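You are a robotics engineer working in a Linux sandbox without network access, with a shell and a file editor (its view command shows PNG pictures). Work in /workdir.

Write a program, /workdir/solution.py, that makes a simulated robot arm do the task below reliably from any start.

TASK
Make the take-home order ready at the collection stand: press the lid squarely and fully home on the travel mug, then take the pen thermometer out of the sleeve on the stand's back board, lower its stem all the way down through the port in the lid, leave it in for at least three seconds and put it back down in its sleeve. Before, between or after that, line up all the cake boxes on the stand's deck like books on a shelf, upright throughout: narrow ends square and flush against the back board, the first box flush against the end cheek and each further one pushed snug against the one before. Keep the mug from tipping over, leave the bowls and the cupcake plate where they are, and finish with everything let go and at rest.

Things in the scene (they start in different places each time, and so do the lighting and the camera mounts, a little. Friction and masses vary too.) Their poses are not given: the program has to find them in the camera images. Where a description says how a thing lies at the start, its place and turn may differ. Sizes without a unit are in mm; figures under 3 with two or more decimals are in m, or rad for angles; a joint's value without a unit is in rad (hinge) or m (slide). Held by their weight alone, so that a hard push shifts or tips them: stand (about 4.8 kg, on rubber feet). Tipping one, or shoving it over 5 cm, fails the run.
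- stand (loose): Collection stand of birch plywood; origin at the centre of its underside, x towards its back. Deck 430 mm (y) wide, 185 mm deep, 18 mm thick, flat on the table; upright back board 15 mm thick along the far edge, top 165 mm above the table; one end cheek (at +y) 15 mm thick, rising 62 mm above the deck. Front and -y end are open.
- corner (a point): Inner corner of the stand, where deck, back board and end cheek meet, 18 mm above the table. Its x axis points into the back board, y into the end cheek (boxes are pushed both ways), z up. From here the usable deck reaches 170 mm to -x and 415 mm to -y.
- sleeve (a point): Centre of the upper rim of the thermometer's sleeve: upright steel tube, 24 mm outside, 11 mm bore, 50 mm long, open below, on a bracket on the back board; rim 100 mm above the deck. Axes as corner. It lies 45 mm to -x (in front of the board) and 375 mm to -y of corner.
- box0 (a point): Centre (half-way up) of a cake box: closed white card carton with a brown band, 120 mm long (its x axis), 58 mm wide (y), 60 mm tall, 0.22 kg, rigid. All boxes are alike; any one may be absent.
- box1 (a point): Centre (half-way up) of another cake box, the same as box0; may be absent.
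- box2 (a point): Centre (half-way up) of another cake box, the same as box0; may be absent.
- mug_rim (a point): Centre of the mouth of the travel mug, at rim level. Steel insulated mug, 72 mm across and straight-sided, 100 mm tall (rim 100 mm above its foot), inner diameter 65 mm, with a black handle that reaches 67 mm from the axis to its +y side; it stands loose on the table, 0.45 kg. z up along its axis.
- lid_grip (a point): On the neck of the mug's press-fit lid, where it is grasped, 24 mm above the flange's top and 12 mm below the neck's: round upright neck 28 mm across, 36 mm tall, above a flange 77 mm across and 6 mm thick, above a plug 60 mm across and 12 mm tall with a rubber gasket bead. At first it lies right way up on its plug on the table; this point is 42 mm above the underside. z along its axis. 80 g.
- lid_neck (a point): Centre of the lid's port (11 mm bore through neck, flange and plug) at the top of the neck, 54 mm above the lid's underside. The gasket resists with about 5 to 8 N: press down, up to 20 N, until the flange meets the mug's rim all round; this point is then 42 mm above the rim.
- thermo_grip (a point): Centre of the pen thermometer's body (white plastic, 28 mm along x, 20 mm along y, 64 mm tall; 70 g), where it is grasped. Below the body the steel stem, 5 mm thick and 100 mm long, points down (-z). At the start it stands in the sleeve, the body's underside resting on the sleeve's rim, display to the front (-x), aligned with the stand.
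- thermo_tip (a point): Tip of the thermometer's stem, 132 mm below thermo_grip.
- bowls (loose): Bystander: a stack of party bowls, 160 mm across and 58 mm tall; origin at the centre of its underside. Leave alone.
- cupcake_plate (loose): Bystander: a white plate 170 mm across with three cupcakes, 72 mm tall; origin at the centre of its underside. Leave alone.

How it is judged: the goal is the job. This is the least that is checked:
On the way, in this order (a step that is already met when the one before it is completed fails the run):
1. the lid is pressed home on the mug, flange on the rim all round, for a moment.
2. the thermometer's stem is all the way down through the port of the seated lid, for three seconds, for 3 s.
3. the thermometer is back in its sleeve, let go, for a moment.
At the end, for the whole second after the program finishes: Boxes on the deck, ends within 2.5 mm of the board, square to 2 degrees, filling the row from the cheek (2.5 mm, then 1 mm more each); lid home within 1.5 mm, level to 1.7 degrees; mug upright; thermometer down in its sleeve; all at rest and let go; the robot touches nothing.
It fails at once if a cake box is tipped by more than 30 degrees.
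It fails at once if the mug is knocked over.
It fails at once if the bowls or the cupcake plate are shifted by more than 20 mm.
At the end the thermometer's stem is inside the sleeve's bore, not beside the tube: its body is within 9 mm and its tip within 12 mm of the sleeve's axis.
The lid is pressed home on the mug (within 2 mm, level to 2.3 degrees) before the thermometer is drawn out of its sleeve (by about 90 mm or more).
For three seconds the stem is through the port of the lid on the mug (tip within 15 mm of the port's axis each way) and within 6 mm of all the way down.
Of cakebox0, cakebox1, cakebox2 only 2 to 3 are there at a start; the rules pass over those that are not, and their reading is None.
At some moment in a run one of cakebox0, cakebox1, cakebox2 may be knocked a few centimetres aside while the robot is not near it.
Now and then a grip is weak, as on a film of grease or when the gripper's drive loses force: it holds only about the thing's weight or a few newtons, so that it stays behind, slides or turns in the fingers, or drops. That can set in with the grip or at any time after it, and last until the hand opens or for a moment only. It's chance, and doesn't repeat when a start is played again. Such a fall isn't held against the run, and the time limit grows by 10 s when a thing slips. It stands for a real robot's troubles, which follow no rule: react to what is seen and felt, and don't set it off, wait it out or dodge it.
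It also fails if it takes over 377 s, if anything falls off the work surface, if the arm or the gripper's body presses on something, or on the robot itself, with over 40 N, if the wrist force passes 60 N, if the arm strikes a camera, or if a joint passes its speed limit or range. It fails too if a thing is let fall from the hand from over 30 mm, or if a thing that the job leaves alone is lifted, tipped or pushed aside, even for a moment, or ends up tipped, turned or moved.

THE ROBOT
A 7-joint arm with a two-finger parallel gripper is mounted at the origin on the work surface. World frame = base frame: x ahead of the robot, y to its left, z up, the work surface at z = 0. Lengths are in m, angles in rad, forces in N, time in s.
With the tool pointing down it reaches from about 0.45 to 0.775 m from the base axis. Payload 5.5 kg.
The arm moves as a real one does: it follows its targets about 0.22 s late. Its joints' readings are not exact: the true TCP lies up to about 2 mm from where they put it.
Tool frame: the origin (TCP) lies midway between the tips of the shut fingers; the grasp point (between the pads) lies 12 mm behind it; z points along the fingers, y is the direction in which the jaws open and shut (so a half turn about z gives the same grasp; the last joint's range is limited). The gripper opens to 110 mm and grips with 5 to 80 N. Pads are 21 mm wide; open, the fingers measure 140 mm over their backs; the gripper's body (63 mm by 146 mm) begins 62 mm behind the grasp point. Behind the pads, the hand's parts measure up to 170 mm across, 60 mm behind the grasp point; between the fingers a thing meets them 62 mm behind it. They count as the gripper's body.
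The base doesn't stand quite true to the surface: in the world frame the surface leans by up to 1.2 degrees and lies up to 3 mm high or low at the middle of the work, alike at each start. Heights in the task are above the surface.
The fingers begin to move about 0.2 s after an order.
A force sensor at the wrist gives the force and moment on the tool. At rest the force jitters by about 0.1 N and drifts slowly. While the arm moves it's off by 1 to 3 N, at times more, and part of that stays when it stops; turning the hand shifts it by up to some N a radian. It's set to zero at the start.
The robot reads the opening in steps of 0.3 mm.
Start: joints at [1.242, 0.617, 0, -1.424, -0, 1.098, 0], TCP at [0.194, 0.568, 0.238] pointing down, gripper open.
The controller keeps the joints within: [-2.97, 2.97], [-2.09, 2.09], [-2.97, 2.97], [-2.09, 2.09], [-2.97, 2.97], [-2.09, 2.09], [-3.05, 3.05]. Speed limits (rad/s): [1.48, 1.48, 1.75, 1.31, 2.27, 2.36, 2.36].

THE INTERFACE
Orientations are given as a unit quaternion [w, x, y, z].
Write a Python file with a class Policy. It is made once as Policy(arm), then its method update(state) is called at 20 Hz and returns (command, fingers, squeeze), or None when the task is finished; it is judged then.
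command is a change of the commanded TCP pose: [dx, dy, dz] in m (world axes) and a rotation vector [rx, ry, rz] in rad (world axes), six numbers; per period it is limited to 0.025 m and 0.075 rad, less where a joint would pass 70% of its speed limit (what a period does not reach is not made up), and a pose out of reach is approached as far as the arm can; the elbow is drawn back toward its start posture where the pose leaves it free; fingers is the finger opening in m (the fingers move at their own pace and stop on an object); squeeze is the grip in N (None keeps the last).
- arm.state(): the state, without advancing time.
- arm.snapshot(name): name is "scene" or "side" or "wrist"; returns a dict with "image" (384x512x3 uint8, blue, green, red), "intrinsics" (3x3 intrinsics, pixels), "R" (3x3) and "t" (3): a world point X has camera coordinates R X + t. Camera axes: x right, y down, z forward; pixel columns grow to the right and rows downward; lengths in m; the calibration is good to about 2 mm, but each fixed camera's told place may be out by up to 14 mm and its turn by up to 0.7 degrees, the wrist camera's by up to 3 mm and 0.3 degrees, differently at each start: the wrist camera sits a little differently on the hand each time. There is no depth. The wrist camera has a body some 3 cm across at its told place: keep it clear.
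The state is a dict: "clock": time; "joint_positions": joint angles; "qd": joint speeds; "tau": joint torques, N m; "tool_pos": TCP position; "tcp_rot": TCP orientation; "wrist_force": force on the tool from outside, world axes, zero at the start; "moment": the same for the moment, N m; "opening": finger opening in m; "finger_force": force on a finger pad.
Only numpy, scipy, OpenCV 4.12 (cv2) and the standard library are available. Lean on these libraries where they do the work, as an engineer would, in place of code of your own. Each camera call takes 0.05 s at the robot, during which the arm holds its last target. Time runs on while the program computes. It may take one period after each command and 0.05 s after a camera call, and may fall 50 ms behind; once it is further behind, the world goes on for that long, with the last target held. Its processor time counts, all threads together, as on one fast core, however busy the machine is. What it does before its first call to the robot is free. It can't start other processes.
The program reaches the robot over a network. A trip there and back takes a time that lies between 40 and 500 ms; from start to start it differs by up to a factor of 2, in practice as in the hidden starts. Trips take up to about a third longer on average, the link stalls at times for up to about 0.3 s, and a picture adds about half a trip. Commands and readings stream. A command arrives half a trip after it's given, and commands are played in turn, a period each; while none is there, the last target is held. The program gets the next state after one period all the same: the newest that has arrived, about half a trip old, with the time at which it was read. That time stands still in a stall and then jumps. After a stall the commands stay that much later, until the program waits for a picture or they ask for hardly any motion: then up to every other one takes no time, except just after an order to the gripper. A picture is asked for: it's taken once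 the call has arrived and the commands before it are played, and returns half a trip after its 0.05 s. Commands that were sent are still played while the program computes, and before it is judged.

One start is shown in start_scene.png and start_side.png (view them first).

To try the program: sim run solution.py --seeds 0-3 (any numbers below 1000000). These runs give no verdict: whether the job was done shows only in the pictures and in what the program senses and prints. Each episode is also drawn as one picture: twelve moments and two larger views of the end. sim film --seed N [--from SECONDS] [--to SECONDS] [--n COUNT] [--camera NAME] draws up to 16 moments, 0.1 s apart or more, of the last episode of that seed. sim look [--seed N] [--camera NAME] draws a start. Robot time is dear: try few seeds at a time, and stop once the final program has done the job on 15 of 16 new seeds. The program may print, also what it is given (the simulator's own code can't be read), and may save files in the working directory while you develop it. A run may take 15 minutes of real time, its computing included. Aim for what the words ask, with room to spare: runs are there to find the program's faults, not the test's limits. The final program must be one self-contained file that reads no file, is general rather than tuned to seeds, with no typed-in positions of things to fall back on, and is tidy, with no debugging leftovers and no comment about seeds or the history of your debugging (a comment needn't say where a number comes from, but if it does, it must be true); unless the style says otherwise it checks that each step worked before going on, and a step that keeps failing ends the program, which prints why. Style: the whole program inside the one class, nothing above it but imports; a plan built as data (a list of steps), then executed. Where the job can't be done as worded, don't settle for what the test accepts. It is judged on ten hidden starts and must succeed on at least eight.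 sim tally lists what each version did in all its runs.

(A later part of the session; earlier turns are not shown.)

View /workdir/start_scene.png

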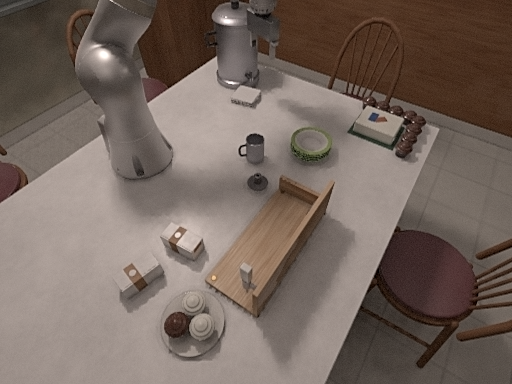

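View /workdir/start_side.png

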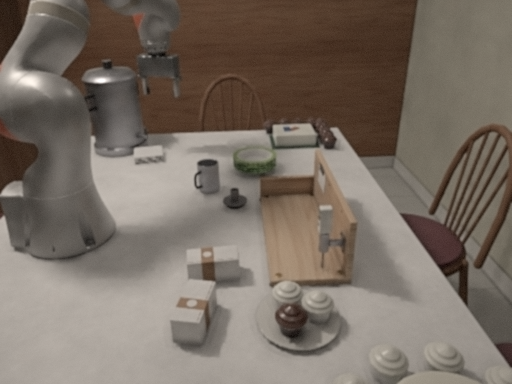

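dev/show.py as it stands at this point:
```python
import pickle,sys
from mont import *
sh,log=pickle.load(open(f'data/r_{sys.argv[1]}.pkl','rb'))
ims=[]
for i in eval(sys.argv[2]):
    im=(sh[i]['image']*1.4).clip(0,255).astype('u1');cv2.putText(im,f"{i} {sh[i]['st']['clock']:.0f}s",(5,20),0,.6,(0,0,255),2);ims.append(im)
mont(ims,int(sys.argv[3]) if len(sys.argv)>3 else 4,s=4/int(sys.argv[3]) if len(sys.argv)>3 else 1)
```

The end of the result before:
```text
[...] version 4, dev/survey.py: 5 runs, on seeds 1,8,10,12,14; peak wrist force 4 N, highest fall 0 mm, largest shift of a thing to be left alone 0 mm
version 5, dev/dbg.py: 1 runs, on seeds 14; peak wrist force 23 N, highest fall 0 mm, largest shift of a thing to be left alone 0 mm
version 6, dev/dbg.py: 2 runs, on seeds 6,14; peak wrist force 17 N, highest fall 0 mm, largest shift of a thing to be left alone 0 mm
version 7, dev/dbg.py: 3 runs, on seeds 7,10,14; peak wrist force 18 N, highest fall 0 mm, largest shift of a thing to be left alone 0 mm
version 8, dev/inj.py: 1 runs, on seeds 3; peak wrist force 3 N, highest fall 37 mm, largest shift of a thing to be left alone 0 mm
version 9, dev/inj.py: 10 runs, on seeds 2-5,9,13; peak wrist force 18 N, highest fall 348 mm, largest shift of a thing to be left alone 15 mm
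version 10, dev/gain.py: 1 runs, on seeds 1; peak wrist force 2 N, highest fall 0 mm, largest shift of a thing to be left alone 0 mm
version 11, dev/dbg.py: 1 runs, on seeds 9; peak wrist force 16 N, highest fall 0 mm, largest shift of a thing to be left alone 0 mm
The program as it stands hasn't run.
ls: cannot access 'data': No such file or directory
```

```bash
cd /workdir && cat -n solution.py | sed -n 520,790p
```

```bash
cd /workdir && cat -n solution.py | sed -n '790,$p'; ls dev/data; cat dev/inj.py dev/mont.py
```

```text
   520	                return
   521	            yield from self.inspect_row()
   522	        raise RuntimeError("the row does not come right")
   523	
   524	    def next_box(self, row):
   525	        """The nearest loose box that the fingers fit around, freshly measured."""
   526	        for _ in range(4):
   527	            if not self.loose:
   528	                seen = self.find_boxes((yield from self.sweep())) + self.spot_boxes(self.view("scene"), 0)
   529	                for box in seen:
   530	                    if self.within_reach(box) and self.is_new(box, row + self.loose):
   531	                        self.loose.append(box)
   532	            if not self.loose:
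   533	                break
   534	            wanted = min(self.loose, key=lambda box: (not self.box_grasp(box, row), self.apart(box, self.stand)))
   535	            box = yield from self.look_for_boxes(wanted, row)
   536	            if box is not None:
   537	                return box
   538	        raise RuntimeError("a box is missing")
   539	
   540	    def box_grasp(self, box, row):
   541	        """Tool pose and opening for taking a box, or None. A fallen box gets more room if there is any."""
   542	        yaw = self.facing(box, np.pi) - self.heading(box)
   543	        grasps = [[self.tipped_out(box @ self.down(shift, 0, self.BOX_GRIP, yaw + turn), angle)]
   544	                  for angle in (0, 0.07, 0.14, 0.21) for shift in (0, 0.012, -0.012) for turn in (0, np.pi)]
   545	        for spare in (0.03, 0.011) if box[2, 3] > 0 else (0.011,):
   546	            opening = 2 * self.BOX[1][1] + spare
   547	            try:
   548	                return self.choose(grasps, opening, self.obstacles(row, but=box), 0.005)[0], opening
   549	            except RuntimeError:
   550	                continue
   551	        return None
   552	
   553	    def slot_after(self, row):
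   554	        """Where the next box is set down: short of the board, a finger's room from the row's end."""
   555	        end = min([self.on_stand(box)[3][:, 1].min() for box in row], default=0.0)
   556	        return self.stand @ self.pose(self.BOX[0][0] - 0.025, end + self.BOX[0][1] - 0.022, self.DECK)
   557	
   558	    def carry_box(self, box, row):
   559	        """Set a box on the deck, slide it against the board and push it up to the row."""
   560	        width = np.ptp(self.BOX, axis=0)[1]
   561	        choice = self.box_grasp(box, row)
   562	        if choice is None:
   563	            raise RuntimeError("the fingers cannot get around the box")
   564	        grasp, opening = choice
   565	        held = self.held_pose(grasp, box)
   566	        # A leaning hand would bring the camera to the board, so it only gets the box onto the deck.
   567	        upright = abs(held[0, 2]) < 0.02
   568	        place = self.slot_after(row) @ self.pose(0 if upright else -0.03) @ np.linalg.inv(held)
   569	        front = self.stand @ self.down(-0.21, -0.25)
   570	        routes = [[self.raised(pose, z + self.BOX_GRIP) for pose in (grasp, *via, place)]
   571	                  for z in (0.1, 0.2) for via in ((), (front,))]
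   572	        route = self.choose(routes, width, self.obstacles(row, but=box), 0.012, [(held, self.BOX)])
   573	
   574	        self.width_goal = opening
   575	        yield from self.move(self.raised(grasp, self.CRUISE))
   576	        yield from self.move(grasp)
   577	        yield from self.grip(width)
   578	        self.loose = [other for other in self.loose if other is not box]
   579	        try:
   580	            for waypoint in route[:-1]:
   581	                yield from self.glide(waypoint, 0.3)
   582	            view = yield from self.look(route[-1])
   583	            if row and self.best_fit([view], row[-1:], self.box_model, "xy", (4, 2)) is None:
   584	                # The row has been knocked since it was last seen: keep well away from its end.
   585	                place = self.pose(*(-0.07 * self.stand[:3, 1])) @ place
   586	                yield from self.move(self.raised(place, route[-1][2, 3]))
   587	            yield from self.set_down(place, upright)
   588	        except RuntimeError:
   589	            self.loose.append(self.pose(*self.state["tool_pos"][:2], 0, self.heading(self.here())))
   590	            raise
   591	        box = self.raised(self.here() @ held, self.DECK)
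   592	        yield from self.release(width + 0.007, 0.095)
   593	        if upright:
   594	            yield from self.push_to_cheek(box, row + [box])
   595	
   596	    def set_down(self, place, against_board):
   597	        rest = yield from self.force()
   598	        yield from self.glide(self.pose(z=0.005) @ place, 0.12)
   599	        yield from self.feel((0, 0, -1), 0.009, 0.005, 3, rest)
   600	        yield from self.glide(self.pose(z=0.0015) @ self.here())
   601	        if against_board:
   602	            inward = self.stand[:3, 0]
   603	            yield from self.glide(self.pose(*(0.02 * inward)) @ self.here())
   604	            yield from self.feel(inward, 0.009, 0.007, 8, rest)
   605	
   606	    def push_to_cheek(self, box, row):
   607	        x, _, _, foot = self.on_stand(box)
   608	        start = self.down(x + 0.006, foot[:, 1].min() - self.FINGER - 0.006, self.DECK + 0.014, 0, 0.3)
   609	        yield from self.spread_against([self.stand @ start], row)
   610	
   611	    def push_to_board(self, box, row):
   612	        _, y, _, foot = self.on_stand(box)
   613	        front = foot[:, 0].min() - self.FINGER - 0.006
   614	        starts = [self.down(front, y, self.DECK + 0.014, yaw) for yaw in (-np.pi / 2, np.pi / 2)]
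   615	        yield from self.spread_against([self.stand @ start for start in starts], row)
   616	
   617	    def spread_against(self, starts, row):
   618	        """Lower the shut fingers beside a box and open them, so that one finger's back pushes it."""
   619	        start = self.choose([[start] for start in starts], 0, self.obstacles(row), 0.003)[0]
   620	        self.width_goal = 0
   621	        yield from self.glide(self.raised(start, self.here()[2, 3]))
   622	        yield from self.move(self.raised(start, 0.095))
   623	        yield from self.jaws(0)
   624	        yield from self.move(start)
   625	        yield from self.jaws(self.WIDE, 6)
   626	        yield from self.wait(0.2)
   627	        self.width = self.state["opening"]
   628	        yield from self.jaws(max(self.width - 0.012, 0))
   629	        yield from self.glide(self.raised(start, 0.11))
   630	
   631	    # ------------------------------------------------------------------ keeping clear
   632	
   633	    def obstacles(self, row=(), mug=True, but=None):
   634	        """Known things as (pose, block, radius by which the block is widened)."""
   635	        found = [(self.stand, block, 0) for block in self.STAND]
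   636	        found += [(box, self.BOX, 0) for box in (*self.loose, *row) if box is not but]
   637	        found.append((self.sleeve(), ((-0.014, -0.014, -0.1), (0.045, 0.014, 0.064)), 0))
   638	        if mug:
   639	            posts = [(0.039, self.RIM), (0.067, self.RIM - 0.008)]
   640	            if self.lid[2, 3] > self.PLUG:
   641	                posts += [(0.039, self.RIM + 0.006), (0.014, self.RIM + 0.042)]
   642	            found += [(self.mug, ((0, 0, 0), (0, 0, top)), radius) for radius, top in posts]
   643	        return found
   644	
   645	    def choose(self, routes, opening, obstacles, margin=0.012, loads=()):
   646	        """The first route (a list of tool poses) that is within reach and clears the obstacles."""
   647	        camera = np.linalg.inv(self.mount)[:3, 3]
   648	        blocks = (*self.hand_blocks(opening), (camera - 0.016, camera + 0.016))
   649	        points = np.vstack([self.grid(block, 0.012) for block in blocks]
   650	                           + [self.apply(pose, self.grid(block, 0.012)) for pose, block in loads])
   651	        best, most = None, 0.001
   652	        for route in routes:
   653	            poses = route + [pose for start, end in zip(route, route[1:])
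   654	                             for pose in self.path(start, end, np.linspace(0.04, 0.96, 24))]
   655	            if not all(self.reachable(self.table @ pose) for pose in route):
   656	                continue
   657	            swept = np.vstack([self.apply(pose, points) for pose in poses])
   658	            room = np.inf
   659	            for pose, (low, high), radius in obstacles:
   660	                local = self.apply(np.linalg.inv(pose), swept)
   661	                out = local - np.clip(local, low, high)
   662	                sideways = np.maximum(np.hypot(out[:, 0], out[:, 1]) - radius, 0)
   663	                room = min(room, np.hypot(sideways, out[:, 2]).min())
   664	            if room >= margin:
   665	                return route
   666	            if room > most:
   667	                best, most = route, room
   668	        if best is None:
   669	            raise RuntimeError("there is no room for the hand")
   670	        return best
   671	
   672	    def within_reach(self, place):
   673	        return 0.35 < np.hypot(*place[:2, 3]) < 0.8
   674	
   675	    def pulled_in(self, tool):
   676	        """The tool pose moved along its bearing into the arm's comfortable reach."""
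   677	        tool = tool.copy()
   678	        radius = np.hypot(*tool[:2, 3])
   679	        tool[:2, 3] *= np.clip(radius, 0.41, 0.74) / radius
   680	        return tool
   681	
   682	    def tipped_out(self, tool, angle):
   683	        """The tool turned about its tip so that the wrist is further from the base."""
   684	        frame = self.pose(*tool[:3, 3], np.arctan2(tool[1, 3], tool[0, 3]))
   685	        return frame @ self.pose(pitch=angle) @ np.linalg.inv(frame) @ tool
   686	
   687	    def held_pose(self, grasp, thing):
   688	        """An upright thing's pose in the hand once the pads have squared it, x along the pads."""
   689	        yaw = self.heading(grasp)
   690	        lean = np.arcsin(grasp[:2, 2] @ (np.cos(yaw), np.sin(yaw)))
   691	        return np.linalg.inv(self.down(*grasp[:3, 3], yaw, lean)) @ self.pose(*thing[:3, 3], yaw)
   692	
   693	    def facing(self, thing, period):
   694	        """The heading of a symmetric thing that points most nearly away from the base."""
   695	        bearing = np.arctan2(thing[1, 3], thing[0, 3])
   696	        return bearing + self.wrap(self.heading(thing) - bearing, period)
   697	
   698	    # ------------------------------------------------------------------ gripper and touch
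   699	
   700	    def jaws(self, width, squeeze=None):
   701	        """Move the fingers until they get to the width or stop on something."""
   702	        self.width_goal, self.squeeze = width, squeeze or self.squeeze
   703	        began = since = self.state["clock"]
   704	        first = last = self.state["opening"]
   705	        while abs(self.state["opening"] - width) > 0.0015:
   706	            now, opening = self.state["clock"], self.state["opening"]
   707	            if abs(opening - last) > 0.0004:
   708	                last, since = opening, now
   709	            stopped = self.state["finger_force"] > 0.7 * self.squeeze and abs(opening - first) > 0.002
   710	            if now > since + 0.2 and (stopped or now > began + 2):
   711	                return
   712	            yield from self.tick()
   713	
   714	    def grip(self, width, tolerance=0.004):
   715	        """Close lightly on a thing of this width."""
   716	        yield from self.jaws(width - 0.012, self.LIGHT)
   717	        opening, force = self.state["opening"], self.state["finger_force"]
   718	        if abs(opening - width) > tolerance or force < 0.85 * self.LIGHT:
   719	            yield from self.release(width + 0.011)
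   720	            raise RuntimeError(f"poor grip: {opening * 1000:.0f} mm, {force:.1f} N")
   721	        # Should the thing drop, the fingers stay apart and cannot come down on top of it.
   722	        self.load = min(opening, width)
   723	        self.width = self.width_goal = self.load - 0.001
   724	
   725	    def release(self, width, height=CRUISE - 0.02):
   726	        self.load = self.pen_in_hand = None
   727	        self.width = self.state["opening"]
   728	        yield from self.jaws(width, 10)
   729	        yield from self.glide(self.raised(self.here(), max(height, self.here()[2, 3])))
   730	
   731	    def retreat(self, height=CRUISE):
   732	        """Straight up to a height at which the empty hand clears everything."""
   733	        if self.here()[2, 3] < height - 0.001:
   734	            yield from self.glide(self.raised(self.here(), height))
   735	
   736	    def force(self):
   737	        """The wrist force at rest."""
   738	        readings = []
   739	        for _ in range(4):
   740	            yield from self.tick()
   741	            readings.append(self.state["wrist_force"])
   742	        return np.mean(readings, axis=0)
   743	
   744	    def feel(self, direction, distance, speed, limit, rest):
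   745	        """Creep until the force against the motion passes the limit; returns the greatest force."""
   746	        direction = self.table[:3, :3] @ direction
   747	        step, peak = self.pose(*(direction * speed / 20)), 0.0
   748	        for _ in range(round(distance / speed * 20)):
   749	            yield from self.tick(step @ self.goal)
   750	            peak = max(peak, (rest - self.state["wrist_force"]) @ direction)
   751	            if peak > limit:
   752	                break
   753	        yield from self.arrive(pressing=True)
   754	        return max(peak, (rest - self.state["wrist_force"]) @ direction)
   755	
   756	    # ------------------------------------------------------------------ motion
   757	
   758	    def tool_in_base(self):
   759	        matrix = np.eye(4)
   760	        matrix[:3, :3] = Rotation.from_quat(self.state["tcp_rot"], scalar_first=True).as_matrix()
   761	        matrix[:3, 3] = self.state["tool_pos"]
   762	        return matrix
   763	
   764	    def here(self):
   765	        """The commanded tool pose."""
   766	        return np.linalg.inv(self.table) @ self.goal
   767	
   768	    def down(self, x=0.0, y=0.0, z=0.0, yaw=0.0, lean=0.0):
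   769	        """Tool pointing down, its camera towards yaw; lean tips the hand away from the camera."""
   770	        return self.pose(x, y, z, yaw, -lean) @ np.diag([-1.0, 1, -1, 1])
   771	
   772	    @staticmethod
   773	    def difference(start, end):
   774	        turn = Rotation.from_matrix(end[:3, :3] @ start[:3, :3].T)
   775	        return np.r_[end[:3, 3] - start[:3, 3], turn.as_rotvec()]
   776	
   777	    def joints(self, tool):
   778	        """Base, shoulder, elbow, wrist and last joint angle, with the elbow kept upright."""
   779	        wrist = tool[:3, 3] - 0.283 * tool[:3, 2] - (0, 0, 0.36)
   780	        base, span = np.arctan2(wrist[1], wrist[0]), np.linalg.norm(wrist)
   781	        elbow = np.arccos(np.clip((span ** 2 - 0.42 ** 2 - 0.4 ** 2) / (2 * 0.42 * 0.4), -1, 1))
   782	        shoulder = np.arccos(wrist[2] / span) - np.arcsin(0.4 * np.sin(elbow) / span)
   783	        forearm = self.pose(yaw=base, pitch=shoulder + elbow)
   784	        roll, bend, last = Rotation.from_matrix(forearm[:3, :3].T @ tool[:3, :3]).as_euler("ZYZ")
   785	        return np.array([base, shoulder, elbow, roll, bend, last])
   786	
   787	    def reachable(self, tool):
   788	        _, _, elbow, _, bend, last = self.joints(tool)
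   789	        return 0.35 < elbow < 2.08 and 0.15 < bend < 2.0 and abs(last) < 2.6
   790
```

```text
   790	
   791	    def path(self, start, end, shares):
   792	        """Poses on a line that comes no nearer the base than its ends; the last joint avoids its stop."""
   793	        ends = np.array([start[:3, 3], end[:3, 3]])
   794	        bearings, nearest = np.arctan2(ends[:, 1], ends[:, 0]), np.hypot(ends[:, 0], ends[:, 1]).min()
   795	        yaws = bearings + self.wrap([self.heading(start), self.heading(end)] - bearings)
   796	        first, last = ((self.pose(yaw=-yaw) @ pose)[:3, :3] for pose, yaw in zip((start, end), yaws))
   797	        tilt = Rotation.from_matrix(last @ first.T).as_rotvec()
   798	        poses = []
   799	        for share in shares:
   800	            pose = self.pose(*(ends[0] + share * (ends[1] - ends[0])), yaws[0] + share * (yaws[1] - yaws[0]))
   801	            pose[:2, 3] *= max(nearest / np.hypot(*pose[:2, 3]), 1)
   802	            pose[:3, :3] = pose[:3, :3] @ Rotation.from_rotvec(share * tilt).as_matrix() @ first
   803	            poses.append(pose)
   804	        return poses
   805	
   806	    def tick(self, goal=None):
   807	        """One period: send the step to a new goal (base frame), and notice a lost load."""
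   808	        goal = self.goal if goal is None else goal
   809	        step, self.goal = self.difference(self.goal, goal), goal
   810	        yield step
   811	        if self.load and self.state["opening"] < self.load - 0.0005 and self.state["finger_force"] < 0.05:
   812	            self.load = self.pen_in_hand = None
   813	            raise RuntimeError("it slipped out of the fingers")
   814	
   815	    def wait(self, seconds):
   816	        until = self.state["clock"] + seconds
   817	        while self.state["clock"] < until:
   818	            yield from self.tick()
   819	
   820	    def glide(self, target, speed=0.35):
   821	        """Send a smooth move that keeps every joint well below its speed limit."""
   822	        start, end = self.goal, self.table @ target
   823	        poses = self.path(start, end, np.linspace(0, 1, 7))
   824	        angles = np.unwrap([self.joints(pose) for pose in poses], axis=0)
   825	        sweep = 6 * np.max(np.abs(np.diff(angles, axis=0)) / (0.8, 0.8, 0.72, 1.0, 1.2, 1.25))
   826	        steps = np.array([self.difference(a, b) for a, b in zip(poses, poses[1:])])
   827	        length, turn = np.linalg.norm(steps.reshape(-1, 2, 3), axis=2).sum(0)
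   828	        seconds = max(1.5 * max(length / speed, turn / 1.3, sweep), 2.6 * np.sqrt(length), 0.2)
   829	        share = np.linspace(0, 1, int(seconds * 20) + 2)[1:]
   830	        for share in share ** 2 * (3 - 2 * share):
   831	            yield from self.tick(self.path(start, end, [share])[0])
   832	
   833	    def arrive(self, pressing=False):
   834	        """Wait for the arm to reach its goal. If it rests elsewhere, that becomes the goal."""
   835	        began = rest_time = self.state["clock"]
   836	        rest = self.tool_in_base()
   837	        scale = np.array([0.0003] * 3 + [0.002] * 3)
   838	        while True:
   839	            tool, now = self.tool_in_base(), self.state["clock"]
   840	            if np.linalg.norm(self.difference(tool, rest) / scale) > 0.5:
   841	                rest, rest_time = tool, now
   842	            error = np.linalg.norm(self.difference(tool, self.goal) / scale)
   843	            if error < 1 or (pressing and error < 7 and now > max(began, rest_time) + 0.3):
   844	                return True
   845	            if now > max(began + 1.5, rest_time + 0.5):
   846	                self.goal = tool
   847	                return False
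   848	            yield from self.tick()
   849	
   850	    def move(self, target, speed=0.35):
   851	        for _ in range(3):
   852	            yield from self.glide(target, speed)
   853	            if (yield from self.arrive()):
   854	                return
   855	        raise RuntimeError("the arm does not get where it is sent")
   856	
   857	    def look(self, target=None):
   858	        if target is not None:
   859	            yield from self.move(target)
   860	        yield from self.wait(0.1)
   861	        return self.view("wrist")
   862	
   863	    # ------------------------------------------------------------------ geometry
   864	
   865	    @staticmethod
   866	    def pose(x=0.0, y=0.0, z=0.0, yaw=0.0, pitch=0.0, roll=0.0):
   867	        matrix = np.eye(4)
   868	        matrix[:3, :3] = Rotation.from_euler("ZYX", [yaw, pitch, roll]).as_matrix()
   869	        matrix[:3, 3] = x, y, z
   870	        return matrix
   871	
   872	    @staticmethod
   873	    def apply(pose, points):
   874	        return np.asarray(points) @ pose[:3, :3].T + pose[:3, 3]
   875	
   876	    @staticmethod
   877	    def heading(pose):
   878	        return np.arctan2(-pose[0, 1], pose[1, 1])
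   879	
   880	    def flat(self, pose):
   881	        return pose[0, 3], pose[1, 3], self.heading(pose)
   882	
   883	    @staticmethod
   884	    def tilt(pose):
   885	        return np.arccos(min(pose[2, 2], 1))
   886	
   887	    @staticmethod
   888	    def apart(one, other):
   889	        return np.hypot(*(one[:2, 3] - other[:2, 3]))
   890	
   891	    @staticmethod
   892	    def raised(pose, z):
   893	        pose = pose.copy()
   894	        pose[2, 3] = z
   895	        return pose
   896	
   897	    @staticmethod
   898	    def grid(block, step):
   899	        axes = [np.linspace(low, high, int((high - low) / step) + 2) for low, high in zip(*block)]
   900	        return np.stack(np.meshgrid(*axes), axis=-1).reshape(-1, 3)
   901	
   902	    @staticmethod
   903	    def wrap(angle, period=2 * np.pi):
   904	        return (angle + period / 2) % period - period / 2
   905	
   906	    @staticmethod
   907	    def corners(block):
   908	        return np.array(list(itertools.product(*zip(*block))))
   909	
   910	    @staticmethod
   911	    def hand_blocks(opening):
   912	        """Both fingers and the gripper's body, in the tool frame."""
   913	        half, wide = opening / 2, max(0.073, opening / 2 + 0.03)
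   914	        return (((-0.0105, half, -0.072), (0.0105, half + 0.015, 0.0)),
   915	                ((-0.0105, -half - 0.015, -0.072), (0.0105, -half, 0.0)),
   916	                ((-0.0315, -wide, -0.150), (0.0315, wide, -0.072)))
   917	
   918	    # An edge model is an array of samples (point, tangent, direction to the inside).
   919	
   920	    @staticmethod
   921	    def line(start, end, inside, step=0.003):
   922	        start, span = np.array(start), np.subtract(end, start)
   923	        length = np.linalg.norm(span)
   924	        count = max(int(length / step), 2)
   925	        points = start + np.outer((np.arange(count) + 0.5) / count, span)
   926	        inward = np.array(inside) - points
   927	        inward /= np.linalg.norm(inward, axis=1, keepdims=True)
   928	        return np.stack([points, np.tile(span / length, (count, 1)), inward], axis=1)
   929	
   930	    @staticmethod
   931	    def ring(radius, z, x=0.0, count=48):
   932	        angle = np.linspace(0, 2 * np.pi, count, endpoint=False)
   933	        out = np.c_[np.cos(angle), np.sin(angle), np.zeros(count)]
   934	        return np.stack([out * radius + (x, 0, z), np.cross((0, 0, 1), out), -out], axis=1)
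   935	
   936	    def block_edges(self, block, step=0.003):
   937	        corner = self.corners(block)
   938	        return np.vstack([self.line(corner[i], corner[j], corner.mean(0), step)
   939	                          for i, j in itertools.combinations(range(8), 2) if i ^ j in (1, 2, 4)])
   940	
   941	    # ------------------------------------------------------------------ cameras
   942	
   943	    def view(self, name):
   944	        """A picture as brightness and as warmth (red over blue, zero on the table)."""
   945	        shot = self.arm.snapshot(name)
   946	        image = shot["image"].astype(np.float32)
   947	        soft = cv2.blur(image, (7, 7))[::4, ::4] + 1
   948	        balance = float(np.percentile(soft[..., 2] / soft[..., 0], 20))
   949	        told = np.eye(4)
   950	        told[:3, :3], told[:3, 3] = shot["R"], shot["t"]
   951	        view = SimpleNamespace(name=name, told=told, lens=np.array(shot["intrinsics"]),
   952	                               grey=image.mean(2), warm=image[..., 2] - balance * image[..., 0],
   953	                               free=np.ones(image.shape[:2], np.float32))
   954	        if name == "wrist":
   955	            if self.mount is None:
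   956	                self.mount = told @ self.tool_in_base()
   957	            view.tool = np.linalg.inv(told) @ self.mount
   958	            view.opening = self.state["opening"]
   959	            hand = self.mask(view, np.linalg.inv(self.table) @ view.tool,
   960	                             self.hand_blocks(view.opening))
   961	            view.free -= cv2.dilate(hand, np.ones((9, 9)))
   962	        return view
   963	
   964	    def camera(self, view):
   965	        """Projection from the table frame, with the camera's corrections applied."""
   966	        *shift, zoom = self.trim[view.name]
   967	        lens = view.lens @ np.diag([1 + zoom, 1 + zoom, 1])
   968	        return lens @ (self.pose(*shift) @ view.told @ self.table)[:3]
   969	
   970	    def project(self, view, pose, points):
   971	        image = self.apply(self.camera(view) @ pose, points)
   972	        return image[..., :2] / np.maximum(image[..., 2:], 0.005)
   973	
   974	    def mask(self, view, pose, blocks):
   975	        mask = np.zeros_like(view.grey)
   976	        for block in blocks:
   977	            pixels = np.round(self.project(view, pose, self.corners(block)) * 16)
   978	            cv2.fillConvexPoly(mask, cv2.convexHull(pixels.astype(np.int32)), 1, shift=4)
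   979	        return mask
   980	
   981	    @staticmethod
   982	    def sample(image, pixels):
   983	        return cv2.remap(image, pixels.astype(np.float32), None, cv2.INTER_LINEAR)
   984	
   985	    def trace(self, view, pose, edges):
   986	        """Pixels, tangents and inward normals of an edge model."""
   987	        pixel = self.project(view, pose, edges[:, 0])
   988	        along, inward = (self.project(view, pose, edges[:, 0] + 1e-4 * edges[:, i]) - pixel
   989	                         for i in (1, 2))
   990	        along /= np.linalg.norm(along, axis=1, keepdims=True) + 1e-12
   991	        normal = along[:, ::-1] * (1, -1)
   992	        return pixel, along, normal * np.sign(np.sum(normal * inward, axis=1, keepdims=True))
   993	
   994	    def outline(self, view, pose, blocks, step=0.003):
   995	        """The edges of the blocks that form their silhouette in this view."""
   996	        edges = np.vstack([self.block_edges(block, step) for block in blocks])
   997	        pixel, _, normal = self.trace(view, pose, edges)
   998	        across = pixel[:, None] + normal[:, None] * np.array([[-1.5], [1.5]])
   999	        return edges[np.diff(self.sample(self.mask(view, pose, blocks), across))[:, 0] > 0.8]
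  1000	
  1001	    def match(self, view, pose, edges, image, sign, reach, free):
  1002	        """Strongest step across each edge: inside higher (sign 1), lower (-1) or either (0)."""
  1003	        pixel, along, normal = self.trace(view, pose, edges)
  1004	        offsets = np.arange(-reach - 2, reach + 2.01, 0.25)
  1005	        scan = pixel[:, None] + normal[:, None] * offsets[:, None]
  1006	        seen = self.sample(free, scan).min(1) > 0.99
  1007	        profile = sum(self.sample(image, scan + k * along[:, None]) for k in (-1.5, 0, 1.5)) / 3
  1008	        slope = 4 * gaussian_filter1d(profile, 4, axis=1, order=1)
  1009	        slope = slope * sign if sign else np.abs(slope)
  1010	        shift = offsets[slope.argmax(1)]
  1011	        good = seen & (slope.max(1) > 2.5) & (np.abs(shift) < reach)
  1012	        return edges[good, 0], (pixel + normal * shift[:, None])[good], normal[good], seen.sum()
  1013	
  1014	    def fit(self, tracks, start, spread, reaches, prepare=None):
  1015	        """Fit parameters so that edge models lie on the pictures' edges.
  1016	
  1017	        A track is (view, parameters -> pose, (view, pose) -> [(edges, image, sign, free)]).
  1018	        Returns the parameters and, per track, the share of visible edge that agrees with them.
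  1019	        """
  1020	        start = np.array(start, float)
  1021	        values = start
  1022	
  1023	        def misses(values):
  1024	            if prepare:
  1025	                prepare(values)
  1026	            return [np.sum((self.project(view, place(values), points) - pixels) * normals, axis=1)
  1027	                    for (view, place, _), (points, pixels, normals, _) in zip(tracks, matches)]
  1028	
  1029	        for reach in reaches:
  1030	            matches = []
  1031	            for view, place, model in tracks:
  1032	                pose = place(values)
  1033	                parts = [self.match(view, pose, edges, image, sign, reach, free)
  1034	                         for edges, image, sign, free in model(view, pose) if len(edges)]
  1035	                parts.append((np.empty((0, 3)), np.empty((0, 2)), np.empty((0, 2)), 0))
  1036	                *arrays, seen = zip(*parts)
  1037	                matches.append((*map(np.vstack, arrays), sum(seen)))
  1038	            values = values + least_squares(
  1039	                lambda step: np.r_[np.tanh(np.concatenate(misses(values + step)) / (reach / 2)),
  1040	                                   (values + step - start) / spread],
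  1041	                0 * values, x_scale=spread, max_nfev=12, ftol=1e-4).x
  1042	            errors = misses(values)
  1043	        return values, [np.sum(np.abs(error) < 1.4) / max(match[3], 20)
  1044	                        for error, match in zip(errors, matches)]
  1045	
  1046	    def fit_share(self, view, pose, model):
  1047	        """The share of a model's edges that this view shows where the pose puts them."""
  1048	        parts = model(view, pose)
  1049	        found = sum(len(self.match(view, pose, *part[:3], 3, part[3])[0]) for part in parts)
  1050	        return found / sum(len(part[0]) for part in parts)
  1051	
  1052	    # ------------------------------------------------------------------ what things look like
  1053	
  1054	    def stand_model(self, view, pose):
  1055	        eased = [(np.add(low, (0.0004, 0.0004, 0)), np.subtract(high, 0.0004)) for low, high in self.STAND]
  1056	        edges = self.outline(view, pose, eased, 0.008)
  1057	        return [(edges[edges[:, 0, 2] > self.DECK - 0.001], view.warm, 1, view.free)]
  1058	
  1059	    def finger_model(self, view, pose):
  1060	        lines = []
  1061	        for side in (1, -1):
  1062	            pad, back = side * view.opening / 2, side * (view.opening / 2 + 0.0143)
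  1063	            inside = (0, (pad + back) / 2, -0.015)
  1064	            tour = [(-0.0105, back, -0.020), (-0.0105, back, 0), (-0.0105, pad, 0),
  1065	                    (0.0105, pad, 0), (0.0105, pad, -0.024)]
  1066	            lines += [self.line(a, b, inside, 0.002)[1:-1] for a, b in zip(tour, tour[1:])]
  1067	        return [(np.vstack(lines), view.grey, 0, np.ones_like(view.free))]
  1068	
  1069	    def mug_model(self, view, pose):
  1070	        """The rim's inner edge; the logarithm favours that darker step over the outer one."""
  1071	        return [(self.ring(0.0325, self.RIM), 50 * np.log(view.grey + 5), -1, view.free)]
  1072	
  1073	    def port_model(self, view, pose):
  1074	        return [(self.ring(0.0057, self.NECK - 0.001, count=24), view.grey, -1, view.free)]
  1075	
  1076	    def lid_model(self, view, pose):
  1077	        """Port and flange, whose rounded edges show a little below their tops."""
  1078	        return self.port_model(view, pose) + [(self.ring(0.038, self.FLANGE - 0.003), view.grey, 0, view.free)]
  1079	
  1080	    def box_model(self, view, pose):
  1081	        side, top = self.BOX[1][1], self.BOX[1][2] + 0.0008
  1082	        near, far = self.BAND - self.BAND_WIDTH / 2, self.BAND + self.BAND_WIDTH / 2
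  1083	        band = [self.line((x, -side, top), (x, side, top), (self.BAND, 0, top))
  1084	                for x in (near, far)]
  1085	        return [(np.vstack(band), view.warm, 1, view.free),
  1086	                (self.ring(self.SEAL, top, self.BAND, 24), view.warm, -1, view.free)]
  1087	
  1088	    def crease(self, view, pose):
  1089	        """How clearly the thin brown line along a box's lid shows where this pose puts it."""
  1090	        along, across = np.r_[-0.054:-0.006:0.002, 0.030:0.054:0.002], np.array([-0.003, 0, 0.003])
  1091	        points = np.stack(np.broadcast_arrays(along[:, None], self.CREASE + across, self.BOX[1][2]), -1)
  1092	        pixels = self.project(view, pose, points)
  1093	        ridge = self.sample(view.warm - view.grey / 2, pixels) @ (-1, 2, -1)
  1094	        return np.sum(ridge * (self.sample(view.free, pixels).min(1) > 0.99))
  1095	
  1096	    def pen_top(self):
  1097	        """The straight parts of the top's rounded outline."""
  1098	        x, y, z = np.subtract(self.PEN[1], (0, 0, 0.002))
  1099	        tour = [(x, y, z), (-x, y, z), (-x, -y, z), (x, -y, z), (x, y, z)]
  1100	        return np.vstack([self.line(a, b, (0, 0, z), 0.0015)[1:-1] for a, b in zip(tour, tour[1:])])
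  1101	
  1102	    def pen_over_wood(self, view, pose):
  1103	        return [(self.pen_top(), 100 * view.warm / (view.grey + 10), -1, view.free)]
  1104	
  1105	    def pen_over_lid(self, view, pose):
  1106	        return [(self.pen_top(), view.grey, 0, view.free)]
  1107	
  1108	    # ------------------------------------------------------------------ searching
  1109	
  1110	    def plan_view(self, view, image, z, cell):
  1111	        """The picture redrawn on the level z; cell (row, column) lies at x, y = AREA + cell size."""
  1112	        (x0, x1), (y0, y1) = self.AREA
  1113	        level = np.array([[0, cell, x0], [cell, 0, y0], [0, 0, z], [0, 0, 1]])
  1114	        size = round((y1 - y0) / cell), round((x1 - x0) / cell)
  1115	        return cv2.warpPerspective(image, self.camera(view) @ level, size,
  1116	                                   flags=cv2.INTER_LINEAR | cv2.WARP_INVERSE_MAP)
  1117	
  1118	    def peaks(self, score, cell, count):
  1119	        """The best separate maxima of a plan view as (score, x, y, cell index)."""
  1120	        score, found = score.copy(), []
  1121	        for _ in range(count):
  1122	            _, best, _, (column, row) = cv2.minMaxLoc(score)
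  1123	            found.append((best, self.AREA[0][0] + row * cell, self.AREA[1][0] + column * cell,
  1124	                          (row, column)))
  1125	            cv2.circle(score, (column, row), round(0.045 / cell), -9, -1)
  1126	        return found
  1127	
  1128	    def spot_stand(self, view):
  1129	        """The stand's pose from the overlap of its silhouette with the largest patch of wood."""
  1130	        cell = 0.004
  1131	        wood = (cv2.blur(view.warm, (3, 3)) > 0.16 * cv2.blur(view.grey, (3, 3))).astype(np.float32)
  1132	        plan = (self.plan_view(view, wood, self.DECK, cell) > 0.5).astype(np.uint8)
  1133	        plan = cv2.morphologyEx(plan, cv2.MORPH_OPEN, np.ones((15, 15)))
  1134	        contours, _ = cv2.findContours(plan, cv2.RETR_EXTERNAL, cv2.CHAIN_APPROX_NONE)
  1135	        if not contours:
  1136	            raise RuntimeError("no stand in sight")
  1137	        row, column = max(contours, key=cv2.contourArea)[:, 0].mean(0)[::-1]
  1138	        centre = self.AREA[0][0] + row * cell, self.AREA[1][0] + column * cell
  1139	
  1140	        def place(v):
  1141	            return self.pose(v[0], v[1], 0, v[2]) @ self.pose(0.078, 0.2)
  1142	
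  1143	        def cost(v):
  1144	            return -np.sum(self.mask(view, place(v), self.STAND) * (wood - 0.5))
  1145	
  1146	        start = min(([*centre, yaw] for yaw in np.arange(-np.pi, np.pi, 0.2)), key=cost)
  1147	        simplex = np.vstack([start, start + np.diag([0.03, 0.03, 0.1])])
  1148	        return place(minimize(cost, start, method="Nelder-Mead",
  1149	                              options=dict(initial_simplex=simplex, xatol=0.001, fatol=5)).x)
  1150	
  1151	    def spot_round(self, views, rings):
  1152	        """Best place for a thing made of dark-centred rings (radius, z), agreed over all views."""
  1153	        cell = 0.002
  1154	        total = weight = 0
  1155	        for view, (radius, z) in itertools.product(views, rings):
  1156	            half = round(radius / cell) + 2
  1157	            grid = np.mgrid[-half:half + 1, -half:half + 1] * cell
  1158	            distance = np.hypot(*grid) + 1e-9
  1159	            rim = np.exp(-((distance - radius) / cell) ** 2)
  1160	            rim /= rim.sum()
  1161	            light = cv2.GaussianBlur(self.plan_view(view, np.log(view.grey + 10), z, cell), (0, 0), 0.7)
  1162	            seen = cv2.erode(self.plan_view(view, view.free, z, cell), np.ones((7, 7)))
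  1163	            slopes = [cv2.Sobel(light, -1, 0, 1) / 8, cv2.Sobel(light, -1, 1, 0) / 8]
  1164	            scale = seen / (np.hypot(*slopes) + 0.03)
  1165	            total += sum(cv2.filter2D(slope * scale, -1, rim * axis / distance)
  1166	                         for slope, axis in zip(slopes, grid))
  1167	            weight += cv2.filter2D(seen, -1, rim)
  1168	        return self.peaks(total / np.maximum(weight, 1.5 * len(rings)), cell, 1)[0]
  1169	
  1170	    def spot_lying_pen(self, views, changes, level):
  1171	        """Score and frame of the best match to a lying thermometer's edges in the changed areas."""
  1172	        cell = 0.002
  1173	        edges = weight = 0
  1174	        for view, changed in zip(views, changes):
  1175	            light, seen, changed = (self.plan_view(view, image, level + 0.014, cell)
  1176	                                    for image in (np.log(view.grey + 10), view.free, changed))
  1177	            seen = cv2.erode(seen, np.ones((5, 5)))
  1178	            slope = cv2.Sobel(light, -1, 0, 1) + 1j * cv2.Sobel(light, -1, 1, 0)
  1179	            # Squaring keeps an edge's direction and drops which side is the brighter.
  1180	            edges += seen * changed * slope ** 2 / (abs(slope) ** 2 + 0.06)
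  1181	            weight += seen
  1182	        edges /= np.maximum(weight, 1)
  1183	        grid = np.mgrid[-68:69, -68:69] * cell
  1184	        found = []
  1185	        for yaw in np.arange(0, 2 * np.pi, np.pi / 48):
  1186	            x, y = np.tensordot(self.pose(yaw=-yaw)[:2, :2], grid, 1)
  1187	            along = -(edges * np.exp(-2j * yaw)).real.astype(np.float32)
  1188	            stem = (abs(x - 0.083) < 0.047) & (abs(y) < 0.004)
  1189	            sides = (abs(x) < 0.03) & (abs(abs(y) - 0.012) < 0.004)
  1190	            ends = (abs(abs(x) - 0.032) < 0.003) & (abs(y) < 0.01)
  1191	            score = np.minimum(cv2.filter2D(along, -1, stem / stem.sum()),
  1192	                               cv2.filter2D(along, -1, sides / sides.sum() - ends / ends.sum()))
  1193	            found.append((*self.peaks(score, cell, 1)[0][:3], yaw))
  1194	        score, x, y, yaw = max(found)
  1195	        return score, self.pose(x, y, level, yaw)
  1196	
  1197	    def spot_boxes(self, view, z):
  1198	        """Poses of the seals of boxes standing on the level z, by correlation with the band."""
  1199	        cell = 0.003
  1200	        tint = self.plan_view(view, view.warm / (view.grey + 10), z + self.BOX[1][2], cell)
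  1201	        grid = np.mgrid[-18:19, -18:19] * cell
  1202	        yaws, scores = np.arange(0, np.pi, np.pi / 16), []
  1203	        for yaw in yaws:
  1204	            x, y = np.tensordot(self.pose(yaw=-yaw)[:2, :2], grid, 1)
  1205	            face = (np.abs(x) < 0.044) & (np.abs(y) < 0.027)
  1206	            band = (np.abs(x) < self.BAND_WIDTH / 2) & (np.hypot(x, y) > self.SEAL)
  1207	            pattern = face * (band - band[face].mean())
  1208	            total, power = (cv2.filter2D(image, -1, face * 1.0) for image in (tint, tint ** 2))
  1209	            spread = np.maximum(power - total ** 2 / face.sum(), 0) + face.sum() * 0.04 ** 2
  1210	            scores.append(cv2.filter2D(tint, -1, pattern / np.linalg.norm(pattern)) / np.sqrt(spread))
  1211	        scores = np.array(scores)
  1212	        return [self.pose(x, y, z, yaws[scores[:, row, column].argmax()])
  1213	                for score, x, y, (row, column) in self.peaks(scores.max(0), cell, 5) if score > 0.73]
p0.pkl
p1.pkl
r_05f9825.pkl
r_68007.pkl
r_6a3a428.pkl
r_6a3a429.pkl
r_6a3a431.pkl
r_72b6837.pkl
r_78f6b29.pkl
r_78f6b31.pkl
r_78f6b33.pkl
r_78f6b40.pkl
r_982ea35.pkl
r_982ea38.pkl
r_a08c833.pkl
r_b690e35.pkl
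r_b951138.pkl
r_e0c4c.pkl
r_e0c4c25.pkl
r_e601925.pkl
s0.pkl
s1.pkl
s10.pkl
s11.pkl
s12.pkl
s13.pkl
s14.pkl
s15.pkl
s2.pkl
s3.pkl
s4.pkl
s5.pkl
s6.pkl
s7.pkl
s8.pkl
s9.pkl
v1.pkl
v10.pkl
v12.pkl
v14.pkl
v8.pkl
exec(open('/workdir/dev/dbg.py').read());Dbg=Policy
import json
class Policy(Dbg):
    """Fault injection: let go of the n-th grip for some periods once the tool has travelled so far."""
    def __init__(s,arm):
        super().__init__(arm); s.faults=json.load(open('/workdir/dev/faults.json')); s.n=0; s.left=0
    def grip(s,*a):
        yield from super().grip(*a); s.n=a[0]; s.p0=s.state['tool_pos'].copy(); s.trav=0
    def update(s,st):
        c=super().update(st)
        if c is None: return c
        if s.load:
            s.trav+=np.linalg.norm(st['tool_pos']-s.p0); s.p0=st['tool_pos'].copy()
            for f in s.faults:
                if abs(f[0]-s.n)<1e-4 and s.trav>f[1]: s.faults.remove(f); s.left=f[2]; s.w=s.load+f[3]; s.say('INJECT',f,st['tool_pos']*1e3); break
        if s.left: s.left-=1; return c[0],s.w,c[2]
        return c
import cv2,numpy as np
def mont(ims,c=3,path='/workdir/m.png',s=1):
    ims=[cv2.resize(i,None,fx=s,fy=s,interpolation=cv2.INTER_CUBIC) for i in ims]
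    while len(ims)%c: ims.append(np.zeros_like(ims[0]))
    cv2.imwrite(path,np.vstack([np.hstack(ims[i:i+c]) for i in range(0,len(ims),c)]))
```

```bash
cd /workdir/dev && cat > t8.py <<'E'
exec(open('rp.py').read())
for key in sys.argv[1:]:
    p,V=load(key)
    for i,v in enumerate(V):
        if v.name!='wrist' or v.ctx['stand'] is None and i>8: continue
        row=np.linalg.norm((np.linalg.inv(p.table)@v.tool-p.stand@p.down(-0.105,-0.11,p.CRUISE+.015,0,.1))[:3,3])<.003
        for z in ((p.DECK,) if row else (0,)):
            for h in p.spot_boxes(v,z):
                try: b=p.measure_box([v],v,h)
                except RuntimeError: print(key,i,'rej');continue
                parts=p.box_model(v,b)
                m=[p.match(v,b,*q[:3],2,q[3]) for q in parts]
                _,ag=p.fit([(v,lambda x:b,p.box_model)],[0],np.array([1]),(2,))
                print(key,i,'row' if row else '   ',(np.linalg.inv(p.stand)@b)[:3,3]*1e3,'agree %.2f'%ag[0],'band %d/%d seal %d/%d'%(len(m[0][0]),m[0][3],len(m[1][0]),m[1][3]),'crease %.0f'%p.crease(v,b))
E
python t8.py 78f6b40 982ea38 b690e35 72b6837 b951138 6a3a431 a08c833 e601925 05f9825 > o2.txt 2>&1; wc -l o2.txt; grep 78f6b40 o2.txt; grep -v 78f6b40 o2.txt | awk '{for(i=1;i<=NF;i++) if($i=="agree") a=$(i+1); if (a<0.9 || $NF<500) print}'
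```

```bash
cd /workdir/dev && python show.py 78f6b40 "[23,25,34,43,47,50,52,56]" 4; ls /workdir; sim tally --help; sim run --help
```

View /workdir/m.png

```text
230 o2.txt
78f6b40 3     [-233.39 -196.94    0.  ] agree 1.00 band 38/38 seal 24/24 crease 818
78f6b40 4     [-233.48 -196.98    0.  ] agree 1.00 band 38/38 seal 24/24 crease 759
78f6b40 4     [-281.55 -352.81    0.  ] agree 1.00 band 38/38 seal 24/24 crease 802
78f6b40 5     [-281.8  -352.71    0.  ] agree 1.00 band 35/35 seal 24/24 crease 286
78f6b40 5     [-233.27 -196.63    0.  ] agree 0.82 band 28/32 seal 18/24 crease 465
78f6b40 6     [-281.61 -353.28    0.  ] agree 1.00 band 38/38 seal 24/24 crease 1073
78f6b40 6 rej
78f6b40 7 rej
78f6b40 7 rej
78f6b40 10     [-232.77 -197.03    0.  ] agree 1.00 band 19/19 seal 18/18 crease 822
78f6b40 17     [-233.47 -197.04    0.  ] agree 1.00 band 38/38 seal 24/24 crease 845
78f6b40 18     [-233.56 -197.04    0.  ] agree 1.00 band 38/38 seal 24/24 crease 760
78f6b40 18     [-281.64 -352.81    0.  ] agree 1.00 band 38/38 seal 24/24 crease 775
78f6b40 19     [-281.81 -352.71    0.  ] agree 1.00 band 35/35 seal 24/24 crease 289
78f6b40 19     [-233.31 -196.67    0.  ] agree 0.82 band 28/32 seal 18/24 crease 468
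78f6b40 20     [-281.61 -353.31    0.  ] agree 1.00 band 38/38 seal 24/24 crease 1074
78f6b40 20 rej
78f6b40 21 rej
78f6b40 21 rej
78f6b40 27     [-233.46 -197.02    0.  ] agree 1.00 band 38/38 seal 24/24 crease 821
78f6b40 28     [-233.5  -197.03    0.  ] agree 1.00 band 38/38 seal 24/24 crease 758
78f6b40 28     [-281.61 -352.76    0.  ] agree 1.00 band 38/38 seal 24/24 crease 780
78f6b40 29     [-281.85 -352.66    0.  ] agree 1.00 band 35/35 seal 24/24 crease 273
78f6b40 29     [-233.31 -196.68    0.  ] agree 0.84 band 28/32 seal 19/24 crease 453
78f6b40 30     [-281.64 -353.23    0.  ] agree 1.00 band 38/38 seal 24/24 crease 1091
78f6b40 30 rej
78f6b40 31 rej
78f6b40 31 rej
78f6b40 36     [-233.46 -197.03    0.  ] agree 1.00 band 38/38 seal 24/24 crease 791
78f6b40 37     [-233.57 -197.04    0.  ] agree 1.00 band 38/38 seal 24/24 crease 735
78f6b40 37     [-281.59 -352.8     0.  ] agree 1.00 band 38/38 seal 24/24 crease 773
78f6b40 38     [-281.86 -352.63    0.  ] agree 1.00 band 35/35 seal 24/24 crease 279
78f6b40 38     [-233.33 -196.64    0.  ] agree 0.84 band 28/32 seal 19/24 crease 435
78f6b40 39     [-281.61 -353.37    0.  ] agree 1.00 band 38/38 seal 24/24 crease 1151
78f6b40 39 rej
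78f6b40 40 rej
78f6b40 40 rej
78f6b40 45     [-233.39 -196.94    0.  ] agree 1.00 band 38/38 seal 24/24 crease 1032
78f6b40 47 row [-59.9  -28.92  18.  ] agree 1.00 band 38/38 seal 24/24 crease 968
78f6b40 48     [-281.44 -352.83    0.  ] agree 1.00 band 38/38 seal 24/24 crease 1081
78f6b40 49 rej
78f6b40 50 row [-59.89 -29.02  18.  ] agree 1.00 band 38/38 seal 24/24 crease 1019
78f6b40 50 row [-59.86 -87.16  18.  ] agree 1.00 band 38/38 seal 24/24 crease 918
78f6b40 50 row [-146.01  -40.62   18.  ] agree 0.59 band 34/34 seal 0/24 crease -8
78f6b40 51 row [-59.83 -29.14  18.  ] agree 1.00 band 38/38 seal 24/24 crease 1025
78f6b40 51 row [-59.74 -87.29  18.  ] agree 1.00 band 38/38 seal 24/24 crease 926
78f6b40 51 row [-145.98  -76.8    18.  ] agree 0.61 band 38/38 seal 0/24 crease 345
78f6b40 52 row [-59.86 -28.84  18.  ] agree 1.00 band 38/38 seal 24/24 crease 1052
78f6b40 52 row [-59.77 -87.1   18.  ] agree 1.00 band 38/38 seal 24/24 crease 938
78f6b40 52 row [-146.02  -40.57   18.  ] agree 0.59 band 34/34 seal 0/24 crease -10
78f6b40 53 row [-59.83 -29.11  18.  ] agree 1.00 band 38/38 seal 24/24 crease 987
78f6b40 53 row [-59.77 -87.31  18.  ] agree 1.00 band 38/38 seal 24/24 crease 922
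78f6b40 53 row [-145.98  -40.57   18.  ] agree 0.59 band 34/34 seal 0/24 crease 4
78f6b40 54 row [-59.83 -29.1   18.  ] agree 1.00 band 38/38 seal 24/24 crease 1015
78f6b40 54 row [-59.75 -87.33  18.  ] agree 1.00 band 38/38 seal 24/24 crease 923
78f6b40 54 row [-145.92  -35.93   18.  ] agree 0.60 band 33/33 seal 1/24 crease -8
78f6b40 55 row [-59.84 -29.12  18.  ] agree 1.00 band 38/38 seal 24/24 crease 1001
78f6b40 55 row [-59.74 -87.31  18.  ] agree 1.00 band 38/38 seal 24/24 crease 901
78f6b40 55 row [-145.96  -35.93   18.  ] agree 0.60 band 33/33 seal 1/24 crease 3
78f6b40 56 row [-59.83 -29.16  18.  ] agree 1.00 band 38/38 seal 24/24 crease 994
78f6b40 56 row [-59.74 -87.32  18.  ] agree 1.00 band 38/38 seal 24/24 crease 916
982ea38 19     [-368.59 -295.62    0.  ] agree 1.00 band 38/38 seal 24/24 crease 422
b690e35 19 row [-121.98  -35.43   18.  ] agree 0.56 band 31/33 seal 1/24 crease 417
b690e35 23 row [-121.93  -35.2    18.  ] agree 0.60 band 33/33 seal 1/24 crease 54
72b6837 3     [-271.06 -378.87    0.  ] agree 1.00 band 19/19 seal 13/13 crease 389
6a3a431 20     [-123.04 -482.23    0.  ] agree 1.00 band 38/38 seal 24/24 crease 497
6a3a431 29     [-123.06 -482.23    0.  ] agree 1.00 band 38/38 seal 24/24 crease 493
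6a3a431 38     [-123.   -482.31    0.  ] agree 1.00 band 38/38 seal 24/24 crease 455
6a3a431 47     [-123.03 -482.24    0.  ] agree 1.00 band 38/38 seal 24/24 crease 458
6a3a431 56     [-123.03 -482.28    0.  ] agree 1.00 band 38/38 seal 24/24 crease 468
6a3a431 57     [-123.29 -482.04    0.  ] agree 1.00 band 38/38 seal 24/24 crease 497
a08c833 4     [-288.86 -485.97    0.  ] agree 1.00 band 19/19 seal 24/24 crease 391
a08c833 19     [-288.98 -486.03    0.  ] agree 1.00 band 19/19 seal 23/23 crease 407
a08c833 28     [-289.01 -486.04    0.  ] agree 1.00 band 19/19 seal 23/23 crease 424
a08c833 37     [-288.93 -486.05    0.  ] agree 1.00 band 19/19 seal 23/23 crease 396
a08c833 46     [-289.06 -486.02    0.  ] agree 1.00 band 19/19 seal 23/23 crease 465
a08c833 55     [-289.   -486.03    0.  ] agree 1.00 band 19/19 seal 23/23 crease 432
e601925 23 row [-121.86  -36.37   18.  ] agree 0.57 band 32/34 seal 1/24 crease 591
e601925 25 row [-121.76  -36.59   18.  ] agree 0.60 band 34/34 seal 1/24 crease 95
e601925 25 row [-121.66  -85.49   18.  ] agree 0.61 band 38/38 seal 0/24 crease 15
05f9825 26 row [-122.09  -68.3    18.  ] agree 0.61 band 38/38 seal 0/24 crease -4
```

```text
dev
m.png
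m2.png
pics
solution.py
start_scene.png
start_side.png
usage: sim tally [-h] [program]

positional arguments:
  program

options:
  -h, --help  show this help message and exit
usage: sim run [-h] [--seeds SEEDS] [--film] program

positional arguments:
  program

options:
  -h, --help     show this help message and exit
  --seeds SEEDS
  --film
```

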